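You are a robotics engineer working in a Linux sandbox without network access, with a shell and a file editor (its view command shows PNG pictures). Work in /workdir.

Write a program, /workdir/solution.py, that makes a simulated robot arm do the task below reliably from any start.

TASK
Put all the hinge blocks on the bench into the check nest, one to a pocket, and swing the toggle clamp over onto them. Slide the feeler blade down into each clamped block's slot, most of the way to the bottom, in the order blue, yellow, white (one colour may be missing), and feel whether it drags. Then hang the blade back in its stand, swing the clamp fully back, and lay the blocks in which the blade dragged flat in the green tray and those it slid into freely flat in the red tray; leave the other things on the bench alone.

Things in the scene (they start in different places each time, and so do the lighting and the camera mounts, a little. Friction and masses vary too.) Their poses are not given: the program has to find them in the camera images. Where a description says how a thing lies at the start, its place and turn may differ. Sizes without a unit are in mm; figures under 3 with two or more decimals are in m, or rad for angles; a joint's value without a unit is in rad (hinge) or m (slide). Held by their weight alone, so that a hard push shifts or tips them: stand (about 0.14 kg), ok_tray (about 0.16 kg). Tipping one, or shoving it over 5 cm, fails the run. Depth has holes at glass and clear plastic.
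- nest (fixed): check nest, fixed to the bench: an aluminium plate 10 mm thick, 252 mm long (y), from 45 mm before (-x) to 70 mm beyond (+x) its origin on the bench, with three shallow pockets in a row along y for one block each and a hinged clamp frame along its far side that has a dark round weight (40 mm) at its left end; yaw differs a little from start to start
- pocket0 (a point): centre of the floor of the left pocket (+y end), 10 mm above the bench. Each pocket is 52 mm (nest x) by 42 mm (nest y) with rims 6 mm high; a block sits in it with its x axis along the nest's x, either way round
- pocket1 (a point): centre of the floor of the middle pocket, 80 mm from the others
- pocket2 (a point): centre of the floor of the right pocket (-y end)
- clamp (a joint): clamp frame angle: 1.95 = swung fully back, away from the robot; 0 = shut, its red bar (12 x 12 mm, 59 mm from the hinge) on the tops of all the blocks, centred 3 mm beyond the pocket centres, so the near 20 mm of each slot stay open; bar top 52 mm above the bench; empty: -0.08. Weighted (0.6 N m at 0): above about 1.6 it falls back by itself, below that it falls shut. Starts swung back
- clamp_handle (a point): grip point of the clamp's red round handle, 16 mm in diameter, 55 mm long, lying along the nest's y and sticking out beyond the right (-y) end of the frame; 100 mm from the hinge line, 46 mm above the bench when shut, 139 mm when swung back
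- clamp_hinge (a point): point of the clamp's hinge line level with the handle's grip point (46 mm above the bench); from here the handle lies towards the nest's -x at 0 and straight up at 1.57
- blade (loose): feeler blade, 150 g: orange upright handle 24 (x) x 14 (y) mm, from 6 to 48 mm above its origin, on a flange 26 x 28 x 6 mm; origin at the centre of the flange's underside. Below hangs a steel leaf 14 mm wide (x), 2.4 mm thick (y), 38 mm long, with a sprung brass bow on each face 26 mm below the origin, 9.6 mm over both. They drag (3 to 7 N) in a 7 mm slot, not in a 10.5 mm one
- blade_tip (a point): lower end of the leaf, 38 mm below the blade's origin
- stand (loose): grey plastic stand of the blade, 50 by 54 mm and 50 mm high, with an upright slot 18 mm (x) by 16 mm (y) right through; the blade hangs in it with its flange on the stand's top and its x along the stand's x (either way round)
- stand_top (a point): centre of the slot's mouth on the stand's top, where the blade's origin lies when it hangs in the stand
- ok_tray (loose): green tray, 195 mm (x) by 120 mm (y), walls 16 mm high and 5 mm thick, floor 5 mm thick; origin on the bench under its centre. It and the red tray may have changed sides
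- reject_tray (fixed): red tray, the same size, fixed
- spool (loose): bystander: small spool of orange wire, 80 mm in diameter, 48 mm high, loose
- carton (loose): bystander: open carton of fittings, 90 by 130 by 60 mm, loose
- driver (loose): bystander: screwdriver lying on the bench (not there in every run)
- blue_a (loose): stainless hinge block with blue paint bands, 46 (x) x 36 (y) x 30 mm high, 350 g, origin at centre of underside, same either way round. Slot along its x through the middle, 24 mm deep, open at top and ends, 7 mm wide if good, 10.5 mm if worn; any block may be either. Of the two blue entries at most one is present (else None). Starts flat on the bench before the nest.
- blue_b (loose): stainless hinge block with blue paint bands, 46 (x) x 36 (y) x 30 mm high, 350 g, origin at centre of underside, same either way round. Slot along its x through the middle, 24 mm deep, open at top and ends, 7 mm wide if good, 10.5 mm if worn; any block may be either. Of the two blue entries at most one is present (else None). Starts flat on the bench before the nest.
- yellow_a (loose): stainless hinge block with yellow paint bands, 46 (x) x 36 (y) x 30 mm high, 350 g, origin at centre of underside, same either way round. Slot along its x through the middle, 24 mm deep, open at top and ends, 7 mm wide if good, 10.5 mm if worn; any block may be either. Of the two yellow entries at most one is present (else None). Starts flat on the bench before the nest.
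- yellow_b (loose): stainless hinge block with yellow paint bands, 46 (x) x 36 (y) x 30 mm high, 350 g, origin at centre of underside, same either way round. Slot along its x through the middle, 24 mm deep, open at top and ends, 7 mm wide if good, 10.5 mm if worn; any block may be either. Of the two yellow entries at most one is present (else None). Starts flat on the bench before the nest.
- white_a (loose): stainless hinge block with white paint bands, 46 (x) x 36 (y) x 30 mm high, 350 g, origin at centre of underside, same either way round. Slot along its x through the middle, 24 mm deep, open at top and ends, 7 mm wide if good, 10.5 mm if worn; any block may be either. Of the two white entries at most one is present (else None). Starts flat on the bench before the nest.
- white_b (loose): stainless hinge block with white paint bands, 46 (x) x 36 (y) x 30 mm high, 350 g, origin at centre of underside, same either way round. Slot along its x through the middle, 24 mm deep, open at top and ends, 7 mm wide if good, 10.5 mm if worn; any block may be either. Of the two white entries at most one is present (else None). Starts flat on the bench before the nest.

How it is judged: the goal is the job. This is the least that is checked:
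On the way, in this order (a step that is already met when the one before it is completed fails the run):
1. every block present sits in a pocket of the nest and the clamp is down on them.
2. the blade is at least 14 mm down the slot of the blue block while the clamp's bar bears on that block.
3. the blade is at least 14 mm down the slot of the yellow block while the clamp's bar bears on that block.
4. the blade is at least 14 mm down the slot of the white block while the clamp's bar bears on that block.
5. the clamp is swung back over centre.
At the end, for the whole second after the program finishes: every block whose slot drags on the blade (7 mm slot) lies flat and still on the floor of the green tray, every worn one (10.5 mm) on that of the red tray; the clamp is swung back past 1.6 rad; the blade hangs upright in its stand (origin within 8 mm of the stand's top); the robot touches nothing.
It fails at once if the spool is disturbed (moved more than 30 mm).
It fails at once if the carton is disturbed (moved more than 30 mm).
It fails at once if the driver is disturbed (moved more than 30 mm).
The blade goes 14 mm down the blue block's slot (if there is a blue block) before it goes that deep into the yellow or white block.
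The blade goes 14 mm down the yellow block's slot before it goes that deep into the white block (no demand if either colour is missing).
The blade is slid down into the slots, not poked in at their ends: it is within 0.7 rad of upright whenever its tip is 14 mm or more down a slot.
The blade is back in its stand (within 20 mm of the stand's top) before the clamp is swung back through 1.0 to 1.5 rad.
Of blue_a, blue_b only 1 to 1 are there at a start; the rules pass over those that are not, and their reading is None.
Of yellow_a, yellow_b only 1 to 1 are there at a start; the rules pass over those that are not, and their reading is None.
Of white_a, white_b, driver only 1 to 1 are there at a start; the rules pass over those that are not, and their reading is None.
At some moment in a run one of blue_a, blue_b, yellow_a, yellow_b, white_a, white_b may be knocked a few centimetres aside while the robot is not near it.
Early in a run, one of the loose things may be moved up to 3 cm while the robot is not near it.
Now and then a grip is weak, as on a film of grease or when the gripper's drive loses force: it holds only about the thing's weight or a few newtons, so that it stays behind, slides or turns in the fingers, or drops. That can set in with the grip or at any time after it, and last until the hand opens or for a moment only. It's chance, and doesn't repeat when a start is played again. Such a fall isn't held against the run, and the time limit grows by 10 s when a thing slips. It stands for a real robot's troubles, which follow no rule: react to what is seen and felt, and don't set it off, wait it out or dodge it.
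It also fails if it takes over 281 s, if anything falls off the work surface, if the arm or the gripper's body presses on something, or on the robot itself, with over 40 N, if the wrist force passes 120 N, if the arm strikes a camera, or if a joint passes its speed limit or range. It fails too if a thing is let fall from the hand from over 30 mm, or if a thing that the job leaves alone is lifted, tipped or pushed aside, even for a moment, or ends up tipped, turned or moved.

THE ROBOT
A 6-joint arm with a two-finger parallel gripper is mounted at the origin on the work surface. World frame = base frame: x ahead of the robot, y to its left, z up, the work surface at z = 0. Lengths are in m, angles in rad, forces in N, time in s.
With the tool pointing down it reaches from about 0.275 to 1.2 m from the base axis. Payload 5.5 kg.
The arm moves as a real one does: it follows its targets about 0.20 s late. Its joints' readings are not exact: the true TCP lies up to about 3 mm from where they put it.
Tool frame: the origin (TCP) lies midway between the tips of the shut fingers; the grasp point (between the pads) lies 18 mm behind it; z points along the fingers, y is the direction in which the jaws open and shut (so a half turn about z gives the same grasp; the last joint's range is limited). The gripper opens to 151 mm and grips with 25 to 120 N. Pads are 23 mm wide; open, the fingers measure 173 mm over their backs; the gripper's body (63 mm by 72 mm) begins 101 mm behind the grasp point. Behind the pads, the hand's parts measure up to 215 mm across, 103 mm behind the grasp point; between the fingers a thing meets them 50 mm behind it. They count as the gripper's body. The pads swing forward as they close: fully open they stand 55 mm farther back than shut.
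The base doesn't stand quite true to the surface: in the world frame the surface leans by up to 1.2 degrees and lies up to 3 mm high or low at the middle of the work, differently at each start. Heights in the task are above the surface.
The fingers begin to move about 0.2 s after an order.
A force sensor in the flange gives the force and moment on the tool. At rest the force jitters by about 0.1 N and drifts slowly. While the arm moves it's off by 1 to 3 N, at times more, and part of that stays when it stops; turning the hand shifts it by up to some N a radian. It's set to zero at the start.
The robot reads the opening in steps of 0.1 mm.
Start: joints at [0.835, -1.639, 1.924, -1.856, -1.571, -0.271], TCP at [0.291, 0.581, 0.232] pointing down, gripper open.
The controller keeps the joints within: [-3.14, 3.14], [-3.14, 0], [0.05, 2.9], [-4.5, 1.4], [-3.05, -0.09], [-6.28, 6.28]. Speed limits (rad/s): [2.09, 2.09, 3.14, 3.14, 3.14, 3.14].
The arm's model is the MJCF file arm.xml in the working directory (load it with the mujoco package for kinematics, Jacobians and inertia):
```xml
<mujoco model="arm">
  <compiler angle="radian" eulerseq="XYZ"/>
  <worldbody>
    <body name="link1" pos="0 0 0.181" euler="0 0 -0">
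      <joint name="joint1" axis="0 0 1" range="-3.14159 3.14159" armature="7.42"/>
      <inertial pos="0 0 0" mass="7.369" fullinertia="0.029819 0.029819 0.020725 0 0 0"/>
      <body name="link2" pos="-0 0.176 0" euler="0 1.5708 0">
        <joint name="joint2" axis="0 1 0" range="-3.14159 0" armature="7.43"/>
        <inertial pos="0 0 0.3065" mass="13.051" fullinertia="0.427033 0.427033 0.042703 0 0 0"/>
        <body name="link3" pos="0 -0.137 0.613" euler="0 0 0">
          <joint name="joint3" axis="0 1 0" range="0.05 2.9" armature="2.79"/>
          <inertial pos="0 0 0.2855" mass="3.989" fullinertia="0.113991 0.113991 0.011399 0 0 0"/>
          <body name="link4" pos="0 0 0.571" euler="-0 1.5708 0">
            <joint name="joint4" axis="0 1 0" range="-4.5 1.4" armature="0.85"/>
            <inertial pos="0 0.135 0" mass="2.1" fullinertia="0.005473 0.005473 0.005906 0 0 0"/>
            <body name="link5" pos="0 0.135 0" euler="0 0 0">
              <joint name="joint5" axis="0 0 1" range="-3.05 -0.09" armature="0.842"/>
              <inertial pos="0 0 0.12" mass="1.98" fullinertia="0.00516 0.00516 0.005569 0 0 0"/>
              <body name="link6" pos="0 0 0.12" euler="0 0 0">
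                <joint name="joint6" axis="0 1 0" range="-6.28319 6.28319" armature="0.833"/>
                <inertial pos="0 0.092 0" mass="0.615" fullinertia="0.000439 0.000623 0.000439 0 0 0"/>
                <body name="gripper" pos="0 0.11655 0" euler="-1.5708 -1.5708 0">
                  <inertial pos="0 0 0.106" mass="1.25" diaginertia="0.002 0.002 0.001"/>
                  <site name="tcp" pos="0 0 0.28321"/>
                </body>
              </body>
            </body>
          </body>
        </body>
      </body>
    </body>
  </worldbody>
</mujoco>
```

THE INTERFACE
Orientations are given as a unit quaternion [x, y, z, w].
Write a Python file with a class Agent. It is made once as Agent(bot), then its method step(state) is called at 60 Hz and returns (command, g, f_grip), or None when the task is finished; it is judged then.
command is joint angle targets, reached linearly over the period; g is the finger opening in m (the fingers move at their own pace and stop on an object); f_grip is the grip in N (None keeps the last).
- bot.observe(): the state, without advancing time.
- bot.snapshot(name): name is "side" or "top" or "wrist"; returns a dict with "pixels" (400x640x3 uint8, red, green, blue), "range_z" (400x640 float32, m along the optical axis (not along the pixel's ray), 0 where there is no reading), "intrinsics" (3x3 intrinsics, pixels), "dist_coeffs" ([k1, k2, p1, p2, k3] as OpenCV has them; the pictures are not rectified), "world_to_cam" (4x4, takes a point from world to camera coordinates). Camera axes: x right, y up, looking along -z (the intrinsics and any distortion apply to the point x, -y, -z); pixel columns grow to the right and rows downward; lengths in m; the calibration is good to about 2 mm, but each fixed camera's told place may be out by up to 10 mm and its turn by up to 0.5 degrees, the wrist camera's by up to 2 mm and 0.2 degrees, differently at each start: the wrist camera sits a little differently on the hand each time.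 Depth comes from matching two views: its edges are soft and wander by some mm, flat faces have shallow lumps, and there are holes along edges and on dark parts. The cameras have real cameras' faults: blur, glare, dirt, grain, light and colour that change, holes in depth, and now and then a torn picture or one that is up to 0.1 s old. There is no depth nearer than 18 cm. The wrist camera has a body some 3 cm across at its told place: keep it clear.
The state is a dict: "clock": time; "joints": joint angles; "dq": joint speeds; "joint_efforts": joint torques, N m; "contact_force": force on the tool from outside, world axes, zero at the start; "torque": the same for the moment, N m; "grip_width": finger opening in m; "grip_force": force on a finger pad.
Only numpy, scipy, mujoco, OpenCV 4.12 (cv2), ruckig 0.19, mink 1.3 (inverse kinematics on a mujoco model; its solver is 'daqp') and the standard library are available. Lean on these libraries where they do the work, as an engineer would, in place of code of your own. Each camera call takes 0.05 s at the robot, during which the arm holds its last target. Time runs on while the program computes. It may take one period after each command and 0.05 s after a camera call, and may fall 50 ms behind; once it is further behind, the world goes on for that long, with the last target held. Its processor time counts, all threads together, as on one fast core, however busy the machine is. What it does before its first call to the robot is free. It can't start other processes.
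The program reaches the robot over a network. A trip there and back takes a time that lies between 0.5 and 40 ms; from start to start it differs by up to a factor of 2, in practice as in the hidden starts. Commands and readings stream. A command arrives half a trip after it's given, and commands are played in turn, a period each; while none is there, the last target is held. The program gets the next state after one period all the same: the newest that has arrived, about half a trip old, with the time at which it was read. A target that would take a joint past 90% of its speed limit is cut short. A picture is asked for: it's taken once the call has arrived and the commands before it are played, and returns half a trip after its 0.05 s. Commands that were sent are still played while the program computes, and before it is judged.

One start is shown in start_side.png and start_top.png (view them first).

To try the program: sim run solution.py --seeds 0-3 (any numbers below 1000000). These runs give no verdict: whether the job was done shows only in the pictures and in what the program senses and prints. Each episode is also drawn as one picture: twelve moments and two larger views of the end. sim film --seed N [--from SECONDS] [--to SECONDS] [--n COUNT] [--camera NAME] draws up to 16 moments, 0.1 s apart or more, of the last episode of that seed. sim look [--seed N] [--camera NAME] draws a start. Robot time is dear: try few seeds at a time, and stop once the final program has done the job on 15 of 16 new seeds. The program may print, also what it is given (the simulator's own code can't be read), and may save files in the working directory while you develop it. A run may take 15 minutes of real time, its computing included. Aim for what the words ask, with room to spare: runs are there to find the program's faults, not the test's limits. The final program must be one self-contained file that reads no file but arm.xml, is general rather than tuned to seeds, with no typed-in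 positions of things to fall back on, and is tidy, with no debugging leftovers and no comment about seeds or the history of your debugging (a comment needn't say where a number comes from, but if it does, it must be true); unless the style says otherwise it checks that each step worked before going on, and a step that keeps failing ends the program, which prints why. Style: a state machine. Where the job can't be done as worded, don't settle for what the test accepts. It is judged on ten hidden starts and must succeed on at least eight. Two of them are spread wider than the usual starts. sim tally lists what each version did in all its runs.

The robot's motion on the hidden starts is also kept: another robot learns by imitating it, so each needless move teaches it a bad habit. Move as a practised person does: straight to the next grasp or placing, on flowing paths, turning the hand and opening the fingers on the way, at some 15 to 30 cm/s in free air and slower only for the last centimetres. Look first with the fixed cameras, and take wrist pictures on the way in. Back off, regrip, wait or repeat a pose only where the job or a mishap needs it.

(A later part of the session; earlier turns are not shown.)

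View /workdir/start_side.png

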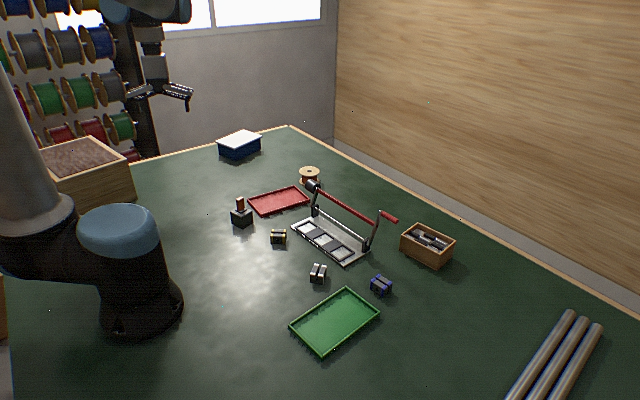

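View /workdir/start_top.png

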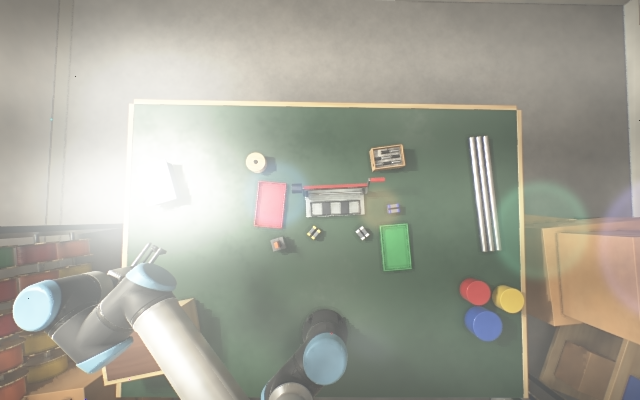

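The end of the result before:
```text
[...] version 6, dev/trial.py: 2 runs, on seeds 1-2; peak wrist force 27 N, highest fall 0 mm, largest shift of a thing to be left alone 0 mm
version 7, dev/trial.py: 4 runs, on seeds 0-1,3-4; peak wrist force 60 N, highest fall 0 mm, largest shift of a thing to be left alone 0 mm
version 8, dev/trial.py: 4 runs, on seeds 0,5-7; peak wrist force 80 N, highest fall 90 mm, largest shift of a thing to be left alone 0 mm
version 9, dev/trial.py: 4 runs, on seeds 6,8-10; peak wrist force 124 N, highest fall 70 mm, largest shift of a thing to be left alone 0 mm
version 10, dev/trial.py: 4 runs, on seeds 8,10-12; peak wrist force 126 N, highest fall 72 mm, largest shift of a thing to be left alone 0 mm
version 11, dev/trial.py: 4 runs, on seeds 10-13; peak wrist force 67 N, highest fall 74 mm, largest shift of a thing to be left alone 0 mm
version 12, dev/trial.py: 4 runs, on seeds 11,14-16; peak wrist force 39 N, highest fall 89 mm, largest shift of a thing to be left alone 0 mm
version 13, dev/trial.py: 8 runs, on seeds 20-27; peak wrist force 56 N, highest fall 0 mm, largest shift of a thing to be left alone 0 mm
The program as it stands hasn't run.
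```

```bash
cd /workdir; sed -n 758,1290p solution.py
```

```bash
cd /workdir; sed -n 1290,1813p solution.py
```

```bash
cd /workdir; sed -n 340,442p solution.py; ls pics | head -80; cat dev/harness.py
```

```text
# -------------------------------------------------------------------------------- job

COLOURS = {'blue': 0.4, 'yellow': -0.35, 'white': -0.04}      # in gauging order, with their tints
MAX_SETBACKS = 5        # in one state with one thing
MAX_VISITS = 10         # to one state with one thing
GRIP = 35               # N; the pads slide well before a jam could overload the wrist
MAX_TILT = 1.15         # of the hand from pointing down
HOVER = 0.018           # the hand sinks to this height over a thing while the last picture is taken
LEAF_X = -14 * MM       # where the leaf enters the slots, from the pocket centres
BOWS_IN = 15.5 * MM     # depth of the leaf's tip from which the bows are well inside
STROKE = 21 * MM        # depth of the leaf's tip in a slot that is 24 mm deep
DRAG_LIMIT = 1.7        # N; a good slot drags with 3 N or more
TRAY_PLACES = [pose(x * MM, 0, TRAY_FLOOR) for x in (-58, 0, 58)]


class Setback(Exception):
    """A step did not work; what was learnt is in the scene, and the machine chooses anew."""


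class Abort(Exception):
    """The job cannot be finished."""


@dataclass(eq=False)
class Thing:
    """A block or the blade. `place` is 'bench', 'hand', 'dropped', 'lost', or where it has been put."""
    shape: Shape
    pose: np.ndarray
    place: str = 'bench'
    colour: str = ''
    rough_tint: float = 0.0
    tints: list = field(default_factory=list)     # from wrist pictures
    drags: bool | None = None

    @property
    def name(self):
        return 'blade' if self.shape is BLADE else f'{self.colour} block'

    @property
    def tray(self):
        return 'green' if self.drags else 'red'


@dataclass
class Grasp:
    tool: np.ndarray
    width: float
    opening: float
    cost: float


class Scene:
    """What is known about the things on the bench."""

    def __init__(self, nest, stand):
        self.nest, self.clamp, self.stand = nest, CLAMP_BACK, stand
        self.blade = Thing(BLADE, stand @ STAND_TOP, 'stand')
        self.blocks, self.trays = [], {}
        self.trays_seen = set()
        self.bystanders = np.zeros((0, 3))

    def bodies(self, *left_out):
        """All things as (shape, pose), but for those in the hand, lost, or left out by shape or by name."""
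        bodies = [*nest_bodies(self.nest, self.clamp), (STAND, self.stand)]
        bodies += [(TRAY, T) for name, T in self.trays.items() if name not in left_out]
        bodies += [(thing.shape, thing.pose) for thing in (self.blade, *self.blocks)
                   if thing.place not in ('hand', 'lost') and thing not in left_out]
        return [body for body in bodies if body[0] not in left_out]

    def obstacles(self, *left_out):
        return np.vstack([self.bystanders, *(apply(T, shape.samples) for shape, T in self.bodies(*left_out))])

    def pocket_of(self, T):
        """The pocket in which a block at this pose is seated, or None."""
        for k, pocket in enumerate(POCKETS):
            local = inv(self.nest @ pocket) @ T
            if (np.abs(local[:2, 3]).max() < 0.009 and abs(local[2, 3]) < 0.003 and lean_of(T) < 0.06
                    and abs(wrap(yaw_of(local), np.pi)) < 0.25):
                return k
        return None

    def note_block(self, block, T, view):
        block.pose, block.place = T, 'bench'
        if self.pocket_of(T) is not None:
            block.place = 'pocket'
        for name, tray in self.trays.items():
            if (lean_of(T) < 0.06 and abs(T[2, 3] - TRAY_FLOOR) < 0.003
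                    and np.all(np.abs((inv(tray) @ T)[:2, 3]) < TRAY.size[:2] / 2)):
                block.place = name
        tint = block_tint(view, T)
        if tint is not None:
            block.tints.append(tint)
        if all(other.drags is None for other in self.blocks):
            self.name_colours()

    def name_colours(self):
        tints = [(0.3 * block.rough_tint + sum(block.tints)) / (0.3 + len(block.tints)) for block in self.blocks]
        misfit = np.subtract.outer(tints, list(COLOURS.values())) ** 2
        for row, column in zip(*linear_sum_assignment(misfit)):
            self.blocks[row].colour = list(COLOURS)[column]

    def in_gauging_order(self):
        return sorted(self.blocks, key=lambda block: list(COLOURS).index(block.colour))

    def ungauged(self):
        return [block for block in self.in_gauging_order() if block.drags is None]

    def misplaced(self):
        """The blocks that are not yet in a pocket or, once all are gauged, in their tray."""
        return [block for block in self.blocks if block.place != ('pocket' if self.ungauged() else block.tray)]

    def ready_to_gauge(self):
        return self.ungauged() and not self.misplaced() and self.clamp != CLAMP_BACK

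    def pocket_for(self, block):
        """The free pocket that makes the carrying and the blade's round the shortest."""
        blocks, pockets = self.in_gauging_order(), [self.nest @ pocket for pocket in POCKETS]

        def length(choice):
            if any(b.place == 'pocket' and self.pocket_of(b.pose) != k for b, k in zip(blocks, choice)):
                return np.inf
            stops = [self.stand, *(pockets[k] for k in choice), self.stand]
            own = pockets[choice[blocks.index(block)]]
            blocked = any(b.place == 'bench' and distance(b.pose, own) < 0.06 for b in blocks)
            return (blocked + sum(distance(a, b) for a, b in zip(stops, stops[1:]))
                    + 2 * sum(distance(b.pose, pockets[k]) for b, k in zip(blocks, choice)))

        return min(itertools.permutations(range(3), len(blocks)), key=length)[blocks.index(block)]

    def tray_place_for(self, block, near):
        """The free place in a block's tray that is nearest to a pose, in the tray's frame."""
        tray = self.trays[block.tray]
        others = np.reshape([apply(b.pose, BLOCK.samples) for b in self.blocks if b is not block], (-1, 3))
        room = Shape((-23, 23, -38, 38, 0, 50))
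        places = TRAY_PLACES + [pose(x * MM, y * MM, TRAY_FLOOR) for x in (-62, -30, 0, 30, 62) for y in (-14, 14)]

        def cost(k):
            crowding = max(0.0, 0.005 - room.gap(tray @ places[k], others).min(initial=1.0))
            return 1000 * crowding + (k >= len(TRAY_PLACES)) + distance(tray @ places[k], near)

        return places[min(range(len(places)), key=cost)]

    def free_spots(self, near):
        """Clear places on the bench before the nest, the roomy and near ones first."""
        obstacles = self.obstacles()
        spots = [self.nest @ pose(x, y) for x in (-0.2, -0.16, -0.12) for y in np.arange(-0.2, 0.21, 0.04)]

        def cost(spot):
            room = np.linalg.norm(obstacles[:, :2] - spot[:2, 3], axis=1).min()
            return 10 * max(0.0, 0.085 - room) + distance(spot, near)

        return sorted(spots, key=cost)[:10]


class Agent:
    """The state machine. Each state is a generator that yields once per control period."""

    def __init__(self, bot):
        self.bot, self.arm = bot, Arm()
        self.rays, self.scene = {}, None
        self.camera_in_tool = None
        self.camera_offsets = []
        self.overview_shift = np.eye(4)
        self.held, self.in_hand, self.held_width = None, None, 0.0
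        self.squeezes = deque(maxlen=20)
        self.last_gauged = None
        self.approached = self.checked = False
        self.visits, self.setbacks = Counter(), Counter()
        self.machine = self.run()

    def step(self, state):
        self.arm.sense(state)
        if next(self.machine, 'done') == 'done':
            return None
        return self.arm.command()

    def say(self, text):
        print(f'{self.arm.state["clock"]:6.1f} s  {text}')

    # ---- the machine

    def run(self):
        try:
            while transition := self.next_state():
                state, *things = transition
                title = ' '.join([state.__name__, *(thing.name for thing in things)])
                self.say(title)
                self.visits[title] += 1
                if self.visits[title] > MAX_VISITS:
                    raise Abort(f'{title} keeps coming round without getting anywhere')
                try:
                    yield from state(*things)
                except Setback as setback:
                    self.say(f'setback: {setback}')
                    self.setbacks[title] += 1
                    if self.setbacks[title] > MAX_SETBACKS:
                        raise Abort(f'{title} keeps failing: {setback}')
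                    yield from self.brake()
            self.say('finished: ' + ', '.join(f'{b.name} in the {b.place} tray' for b in self.scene.blocks))
        except Abort as reason:
            self.say(f'giving up: {reason}')
            yield from self.brake()

    def next_state(self):
        """The transitions: the state that the scene calls for, with the thing it works on."""
        scene = self.scene
        if scene is None:
            return self.survey,
        if not self.approached:
            return self.approach,
        blade, ungauged, misplaced = scene.blade, scene.ungauged(), scene.misplaced()
        if self.held and self.is_held_awkwardly():
            return self.set_down, self.held
        if self.held is blade:
            if scene.ready_to_gauge() and self.blade_is_straight():
                return self.gauge, ungauged[0]
            return self.hang_blade,
        if self.held:
            return (self.seat if ungauged else self.lay_in_tray), self.held
        if blade.place == 'lost':
            return self.search, blade
        if blade.place != 'stand' or scene.ready_to_gauge():
            return self.take_blade,
        if scene.clamp != CLAMP_BACK:
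            return self.open_clamp,
        if misplaced:
            block = min(misplaced, key=self.effort_to_pick)
            return (self.search if block.place == 'lost' else self.pick), block
        if ungauged:
            return self.shut_clamp,
        return None if self.checked else (self.final_check,)

    def is_held_awkwardly(self):
        if self.held.shape is BLOCK:
            return lean_of(DOWN @ self.in_hand) > 0.35
        by_the_leaf = inv(self.in_hand)[2, 3] < 0
        return by_the_leaf or lean_of(DOWN @ self.in_hand) > MAX_TILT or not self.can_hang(self.in_hand)

    def blade_is_straight(self):
        """Whether the blade is held well enough to gauge with; if not, it is hung up and taken anew."""
        return lean_of(DOWN @ self.in_hand) < 0.15 and abs(self.in_hand[1, 1]) > 0.9 and self.in_hand[2, 3] < 0.028

    def effort_to_pick(self, block):
        if block.place in ('lost', 'dropped') or lean_of(block.pose) > 0.1 and self.plan_grasp(block):
            return -1.0
        grasp = self.plan_grasp(block)
        return distance(block.pose, self.arm.tool) + 0.02 * grasp.cost if grasp else 10.0

    # ---- states

    def survey(self):
        """Find everything roughly with the fixed cameras."""
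        self.arm.opening = 0.06
        self.camera_in_tool = inv(self.arm.tool) @ inv(np.array(self.bot.snapshot('wrist')['world_to_cam']))
        overview = Overview([self.look('top'), self.look('side')])
        nest = overview.nest()
        if nest is None:
            raise Setback('the nest is not to be seen')
        overview.erase(nest_bodies(nest, CLAMP_BACK), 0.012)
        stand = overview.stand()
        if stand is None:
            raise Setback('the stand is not to be seen')
        overview.erase([(STAND, stand)], 0.006)
        scene = Scene(nest, stand)
        scene.trays = overview.trays()
        scene.bystanders = overview.tall_points()
        for rough in [T for T in overview.blocks() if (inv(nest) @ T)[0, 3] < 0.08][:3]:
            T, tint = overview.block_details(rough, scene.bodies())
            scene.blocks.append(Thing(BLOCK, T, rough_tint=tint))
        scene.name_colours()
        if not scene.blocks:
            raise Setback('no block is to be seen')
        self.scene = scene
        yield

    def approach(self):
        """Set off for the blocks, and put the rough scene right with a wrist picture on the way."""
        arm, scene = self.arm, self.scene
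        first = min(scene.blocks, key=lambda block: distance(block.pose, arm.tool))
        rough = scene.nest
        leg = arm.head_for(rough @ pose(-0.1, np.clip((inv(rough) @ first.pose)[1, 3], -0.15, 0.15), 0.2) @ DOWN)
        yield from self.until(lambda: leg.remaining < 0.5)
        view = self.look('wrist', relevel=True)
        grid = local_grid(view, apply(rough, NEST.centre), 0.19, 0.004)
        scene.nest, _ = grid.match(NEST, grid.between(0.005, 0.02), yaw_of(rough) + np.linspace(-0.08, 0.08, 5), 0.05)
        yield from self.wait(3 * DT)
        if not self.refit_nest(view, (6, 4, 3, 2, 0)):
            scene.nest = rough
            raise Setback('the nest is not where it seemed to be')
        self.overview_shift = pose(*(scene.nest - rough)[:2, 3])
        scene.trays = {name: self.overview_shift @ T for name, T in scene.trays.items()}
        scene.bystanders = apply(self.overview_shift, scene.bystanders)
        for thing in (*scene.blocks, scene.blade):
            thing.pose = self.overview_shift @ thing.pose
        scene.stand = self.overview_shift @ scene.stand
        self.approached = True
        yield from self.glance_around(view)

    def pick(self, block):
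        scene = self.scene
        yield from self.hover_over(block, 0.056)
        if block.place == 'dropped':
            self.refit_light_things(self.look('wrist'))
        view = self.look_for(lambda view: self.resight(view, block, 0.045, any_way_up=True))
        if view is None:
            block.place = 'lost'
            if not block.tints:
                scene.blocks.remove(block)
                self.discover(self.look('wrist'))
            raise Setback(f'the {block.name} is not where it was')
        if block not in scene.misplaced():
            return
        for other in scene.blocks:
            if other is not block and other.place == 'bench' and self.has_changed(view, BLOCK, other.pose, other):
                self.resight(view, other, 0.05)
        if distance(scene.stand, block.pose) < 0.15:
            self.glance_at_stand(view)
        yield from self.take(block)

    def seat(self, block):
        """Carry the block to a pocket and lower it in."""
        scene = self.scene
        pocket = POCKETS[scene.pocket_for(block)]
        yield from self.travel(self.tool_for(scene.nest @ pocket @ pose(z=HOVER + 0.006)))
        view = self.look('wrist')
        self.refit_held(view)
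        self.refit_nest(view)
        if self.is_held_awkwardly():
            raise Setback('the block has turned in the fingers')
        yield from self.lower(self.tool_for(scene.nest @ pocket), 0.006)
        yield from self.release()
        view = self.look_for(lambda view: self.resight(view, block, 0.02, any_way_up=True))
        if block.place != 'pocket':
            raise Setback('the block does not sit in its pocket')
        yield from self.lift_off()
        yield from self.glance_around(view)

    def shut_clamp(self):
        for block in self.scene.blocks:
            block.drags = None
        yield from self.swing_clamp(0.0)

    def open_clamp(self):
        yield from self.swing_clamp(CLAMP_BACK)

    def take_blade(self):
        scene, blade = self.scene, self.scene.blade
        yield from self.hover_over(blade, 0.04)
        if blade.place == 'dropped':
            self.refit_light_things(self.look('wrist'))
        if not self.look_for(lambda view: self.sight_blade(view, 0.05)):
            blade.place = 'lost'
            raise Setback('the blade is not where it was')
        if blade.place != 'stand' or scene.ready_to_gauge():
            yield from self.take(blade)

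    def gauge(self, block):
        """Slide the leaf down the near end of the slot and up again, and feel the drag."""
        arm = self.arm
        yield from self.travel(self.tool_over_slot(block, -HOVER))
        view = self.look('wrist')
        self.check_blade(view)
        if not self.blade_is_straight():
            raise Setback('the blade has turned in the fingers')
        for other in self.scene.blocks:
            needed = other is block or all(b.drags is None for b in self.scene.blocks)
            if needed and not (self.refit_seated(view, other) or self.refit_seated(self.look('wrist'), other)):
                other.place = 'lost'
                raise Setback(f'the {other.name} is not in its pocket')
        mouth = self.tool_over_slot(block, 0.0)
        arm.head_for(mouth, keep_height=True)
        arm.head_for_height(mouth[2, 3] - 0.004, 0.06)
        yield from self.until(lambda: arm.remaining < 0.17)
        zero = arm.wrench(12)
        down = yield from self.stroke(mouth[2, 3], STROKE, zero, lambda depth: depth > STROKE - 0.001)
        up = yield from self.stroke(mouth[2, 3], 0.002, zero, lambda depth: depth < BOWS_IN)
        drag = (down - up) / 2
        block.drags, self.last_gauged = bool(drag > DRAG_LIMIT), block
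        self.say(f'{block.name}: drag {drag:.1f} N, for the {block.tray} tray')

    def stroke(self, mouth, depth, zero, done):
        """Move the leaf's tip to a depth, centring it by feel; returns the upward force on the bows."""
        arm, forces = self.arm, []
        arm.head_for_height(mouth - depth, 0.025)
        for _ in range(round(3 / DT)):
            push, reached = arm.wrench(2) - zero, mouth - arm.actual[Z]
            if reached > BOWS_IN:
                forces.append(push[Z])
            if done(reached) and forces:
                return np.median(forces)
            if push[Z] > 28:
                break
            # The moment tells the sideways force far more quietly than the force itself does.
            across = arm.tool[:3, 1]
            arm.give_way(across, 0.00025 * np.cross(push[3:], arm.tool[:3, 2]) @ across / (FLANGE_TO_TCP + 0.04))
            yield from self.tick()
        yield from self.back_off(mouth + HOVER)
        raise Setback(f'the leaf was stopped {reached / MM:.0f} mm down the slot')

    def hang_blade(self):
        scene = self.scene
        yield from self.travel(self.tool_for(scene.stand @ STAND_TOP @ pose(z=LEAF + HOVER)))
        view = self.look('wrist')
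        self.check_blade(view)
        self.refit_stand(view)
        yield from self.lower(self.tool_for(scene.stand @ STAND_TOP), LEAF)
        yield from self.release()
        self.look_for(lambda view: self.sight_blade(view, 0.02))
        if scene.blade.place != 'stand':
            raise Setback('the blade does not hang in its stand')
        yield from self.lift_off()

    def lay_in_tray(self, block):
        scene, name = self.scene, block.tray
        if name not in scene.trays:
            self.find_tray(name)
        above = scene.tray_place_for(block, self.arm.tool) @ pose(z=HOVER + 0.011)
        leg = yield from self.set_off(self.tool_for(scene.trays[name] @ above))
        if name not in scene.trays_seen:
            yield from self.until(lambda: leg.remaining < 0.6)
            self.refit_tray(self.look('wrist'), name, 0.06)
        yield from self.arrive(self.tool_for(scene.trays[name] @ above))
        view = self.look_for(lambda view: self.refit_tray(view, name, 0.0) or self.refit_tray(view, name, 0.06))
        if view is None:
            del scene.trays[name]
            scene.trays_seen.discard(name)
            yield from self.travel(self.tool_for(scene.nest @ pose(-0.12, 0, 0.06)))
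            raise Setback(f'the {name} tray is not where it seemed to be')
        self.refit_held(view)
        if self.is_held_awkwardly():
            raise Setback('the block has turned in the fingers')
        for other in scene.blocks:
            if other.place == name and self.has_changed(view, BLOCK, other.pose, other):
                self.resight(view, other, 0.05, any_way_up=True)
        place = scene.tray_place_for(block, self.arm.tool)
        yield from self.lower(self.tool_for(scene.trays[name] @ place), 0.003)
        yield from self.release()
        self.look_for(lambda view: self.resight(view, block, 0.02, any_way_up=True))
        if block.place != name:
            raise Setback('the block does not lie flat in its tray')
        yield from self.lift_off()

    def final_check(self):
        """Lift the hand clear and see with the fixed cameras that the blocks are still in place."""
        self.arm.head_for_height(max(self.arm.goal[Z], 0.1))
        yield from self.until(lambda: not self.arm.legs)
        view = self.look('top')
        for block in self.scene.blocks:
            T = inv(self.overview_shift) @ block.pose
            heights = view.around(T[:3, 3], 0.025)[0][:, 2]
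            if view.share_seen(BLOCK, T) > 0.8 and np.mean(heights > 0.02) < 0.12:
                block.place = 'bench'
                raise Setback(f'the {block.name} has moved')
        self.checked = True

    def search(self, thing):
        """Look for a lost thing from higher up, from another side at each try."""
        scene = self.scene
        tries = self.setbacks[f'search {thing.name}']
        x, y = ((-0.05, 0), (-0.14, 0), (-0.05, 0.12), (-0.05, -0.12), (0.06, 0), (-0.1, 0.05))[tries]
        yield from self.travel(pose(thing.pose[0, 3] + x, thing.pose[1, 3] + y, 0.19) @ DOWN, 0.09)
        view = self.look('wrist')
        self.refit_nest(view)
        self.refit_light_things(view)
        if not (self.sight_blade(view, 0.3) if thing is scene.blade else self.resight(view, thing, 0.3, True)):
            raise Setback(f'the {thing.name} is not to be seen')

    def set_down(self, thing):
        """Set an awkwardly held thing on clear bench, as nearly upright as the hand can turn it."""
        tool = self.arm.tool
        held = tool @ self.in_hand
        faces = [turn(swing(sign * held[:3, axis], UP)) for axis in (X, Y, Z) for sign in (1, -1)]
        within_reach = [R for R in faces if lean_of(R @ tool @ DOWN) < MAX_TILT]
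        rest = min(within_reach, key=lambda R: lean_of(R @ held) + 0.1 * lean_of(R @ tool @ DOWN)) @ held
        rest[:3, 3] -= [*apply(rest, thing.shape.centre)[:2], apply(rest, thing.shape.corners)[:, 2].min()]
        lowest = hand_gap(rest @ inv(self.in_hand), 0.03, 0.066, np.zeros((0, 3)))
        rest[2, 3] += max(0.0, 0.0025 - lowest)
        for spot in self.scene.free_spots(tool):
            rests = [spot @ pose(yaw=k * np.pi / 6) @ rest for k in range(12)]
            # The next grasp leans towards the thing's top, so that must not face the base or the nest.
            tool = self.easiest([T @ inv(self.in_hand) for T in rests if -0.05 < T[:2, 2] @ spot[:2, 3] < 0.25])
            if self.is_safe(tool):
                break
        else:
            raise Abort(f'there is no room to set the {thing.name} down')
        yield from self.travel(pose(z=HOVER) @ tool)
        yield from self.lower(tool, 0.004)
        yield from self.release()
        yield from self.lift_off()

    # ---- handling

    def plan_grasp(self, thing):
        """The easiest grasp that leaves room for the fingers, or None."""
        obstacles = self.scene.obstacles(thing)
        if thing.shape is BLADE:
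            depths = (0.016, 0.010, 0.005, 0.0, -0.005)
            sites = [(Y, 14, 26, 0), (X, 24, 26, 4), (Y, 14, 38, 2), (X, 24, 38, 5), (Z, 48, 24, 8),
                     (Y, 6, -26, 12), (X, 14, -24, 12)]
            flange = apply(thing.pose, BLADE_FLANGE.samples)
        else:
            depths = (0.005, 0.0, -0.004)
            sites = [(Y, 36, 15, 0), (X, 46, 15, 4), (Z, 30, 15, 8)]
            flange = np.zeros((0, 3))
        options = []
        # A site is the axis of the jaws, the width and the height on the thing in mm, and a cost.
        for (axis, width, height, cost), sign, limit in itertools.product(sites, (1, -1), (0.8, 0.55, 0.0)):
            jaws = sign * thing.pose[:3, axis]
            if abs(jaws[2]) > 0.75:
                continue
            tool = hand_across(jaws, -thing.pose[:3, 2], limit * (axis != Z and height > 0))
            tool[:3, 3] = apply(thing.pose, (0, 0, height * MM))
            cost += awkwardness(tool, self.arm.goal[3]) + 6 * lean_of(DOWN @ inv(tool) @ thing.pose) + 6 * abs(jaws[2])
            if thing.shape is BLADE and limit and lean_of(thing.pose) > 0.3:
                cost += 4 * (not self.can_hang(inv(tool) @ thing.pose))
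            for (k, depth), slack in itertools.product(enumerate(depths), (20, 10)):
                grasp = Grasp(tool @ pose(z=depth), width * MM, (width + slack) * MM, cost + k + 0.8 * (slack < 20))
                options.append((grasp, obstacles if axis == Z else np.vstack([obstacles, flange])))
        return next((grasp for grasp, around in sorted(options, key=lambda option: option[0].cost)
                     if hand_gap(grasp.tool, grasp.width, grasp.opening, around) > 0.002), None)

    def hover_over(self, thing, opening):
        """Bring the open hand over a thing, pointing down and turned for the grasp."""
        grasp = self.plan_grasp(thing)
        tool = grasp.tool if grasp else pose(*apply(thing.pose, thing.shape.centre), self.arm.goal[3]) @ DOWN
        height = apply(thing.pose, thing.shape.corners)[:, 2].max() + HOVER
        above = pose(*tool[:2, 3], height, to_coordinates(tool)[3]) @ DOWN
        obstacles = self.scene.obstacles(thing)
        while hand_gap(above, opening, opening, obstacles) < 0.008:
            above[2, 3] += 0.01
        yield from self.travel(above, opening)

    def take(self, thing):
```

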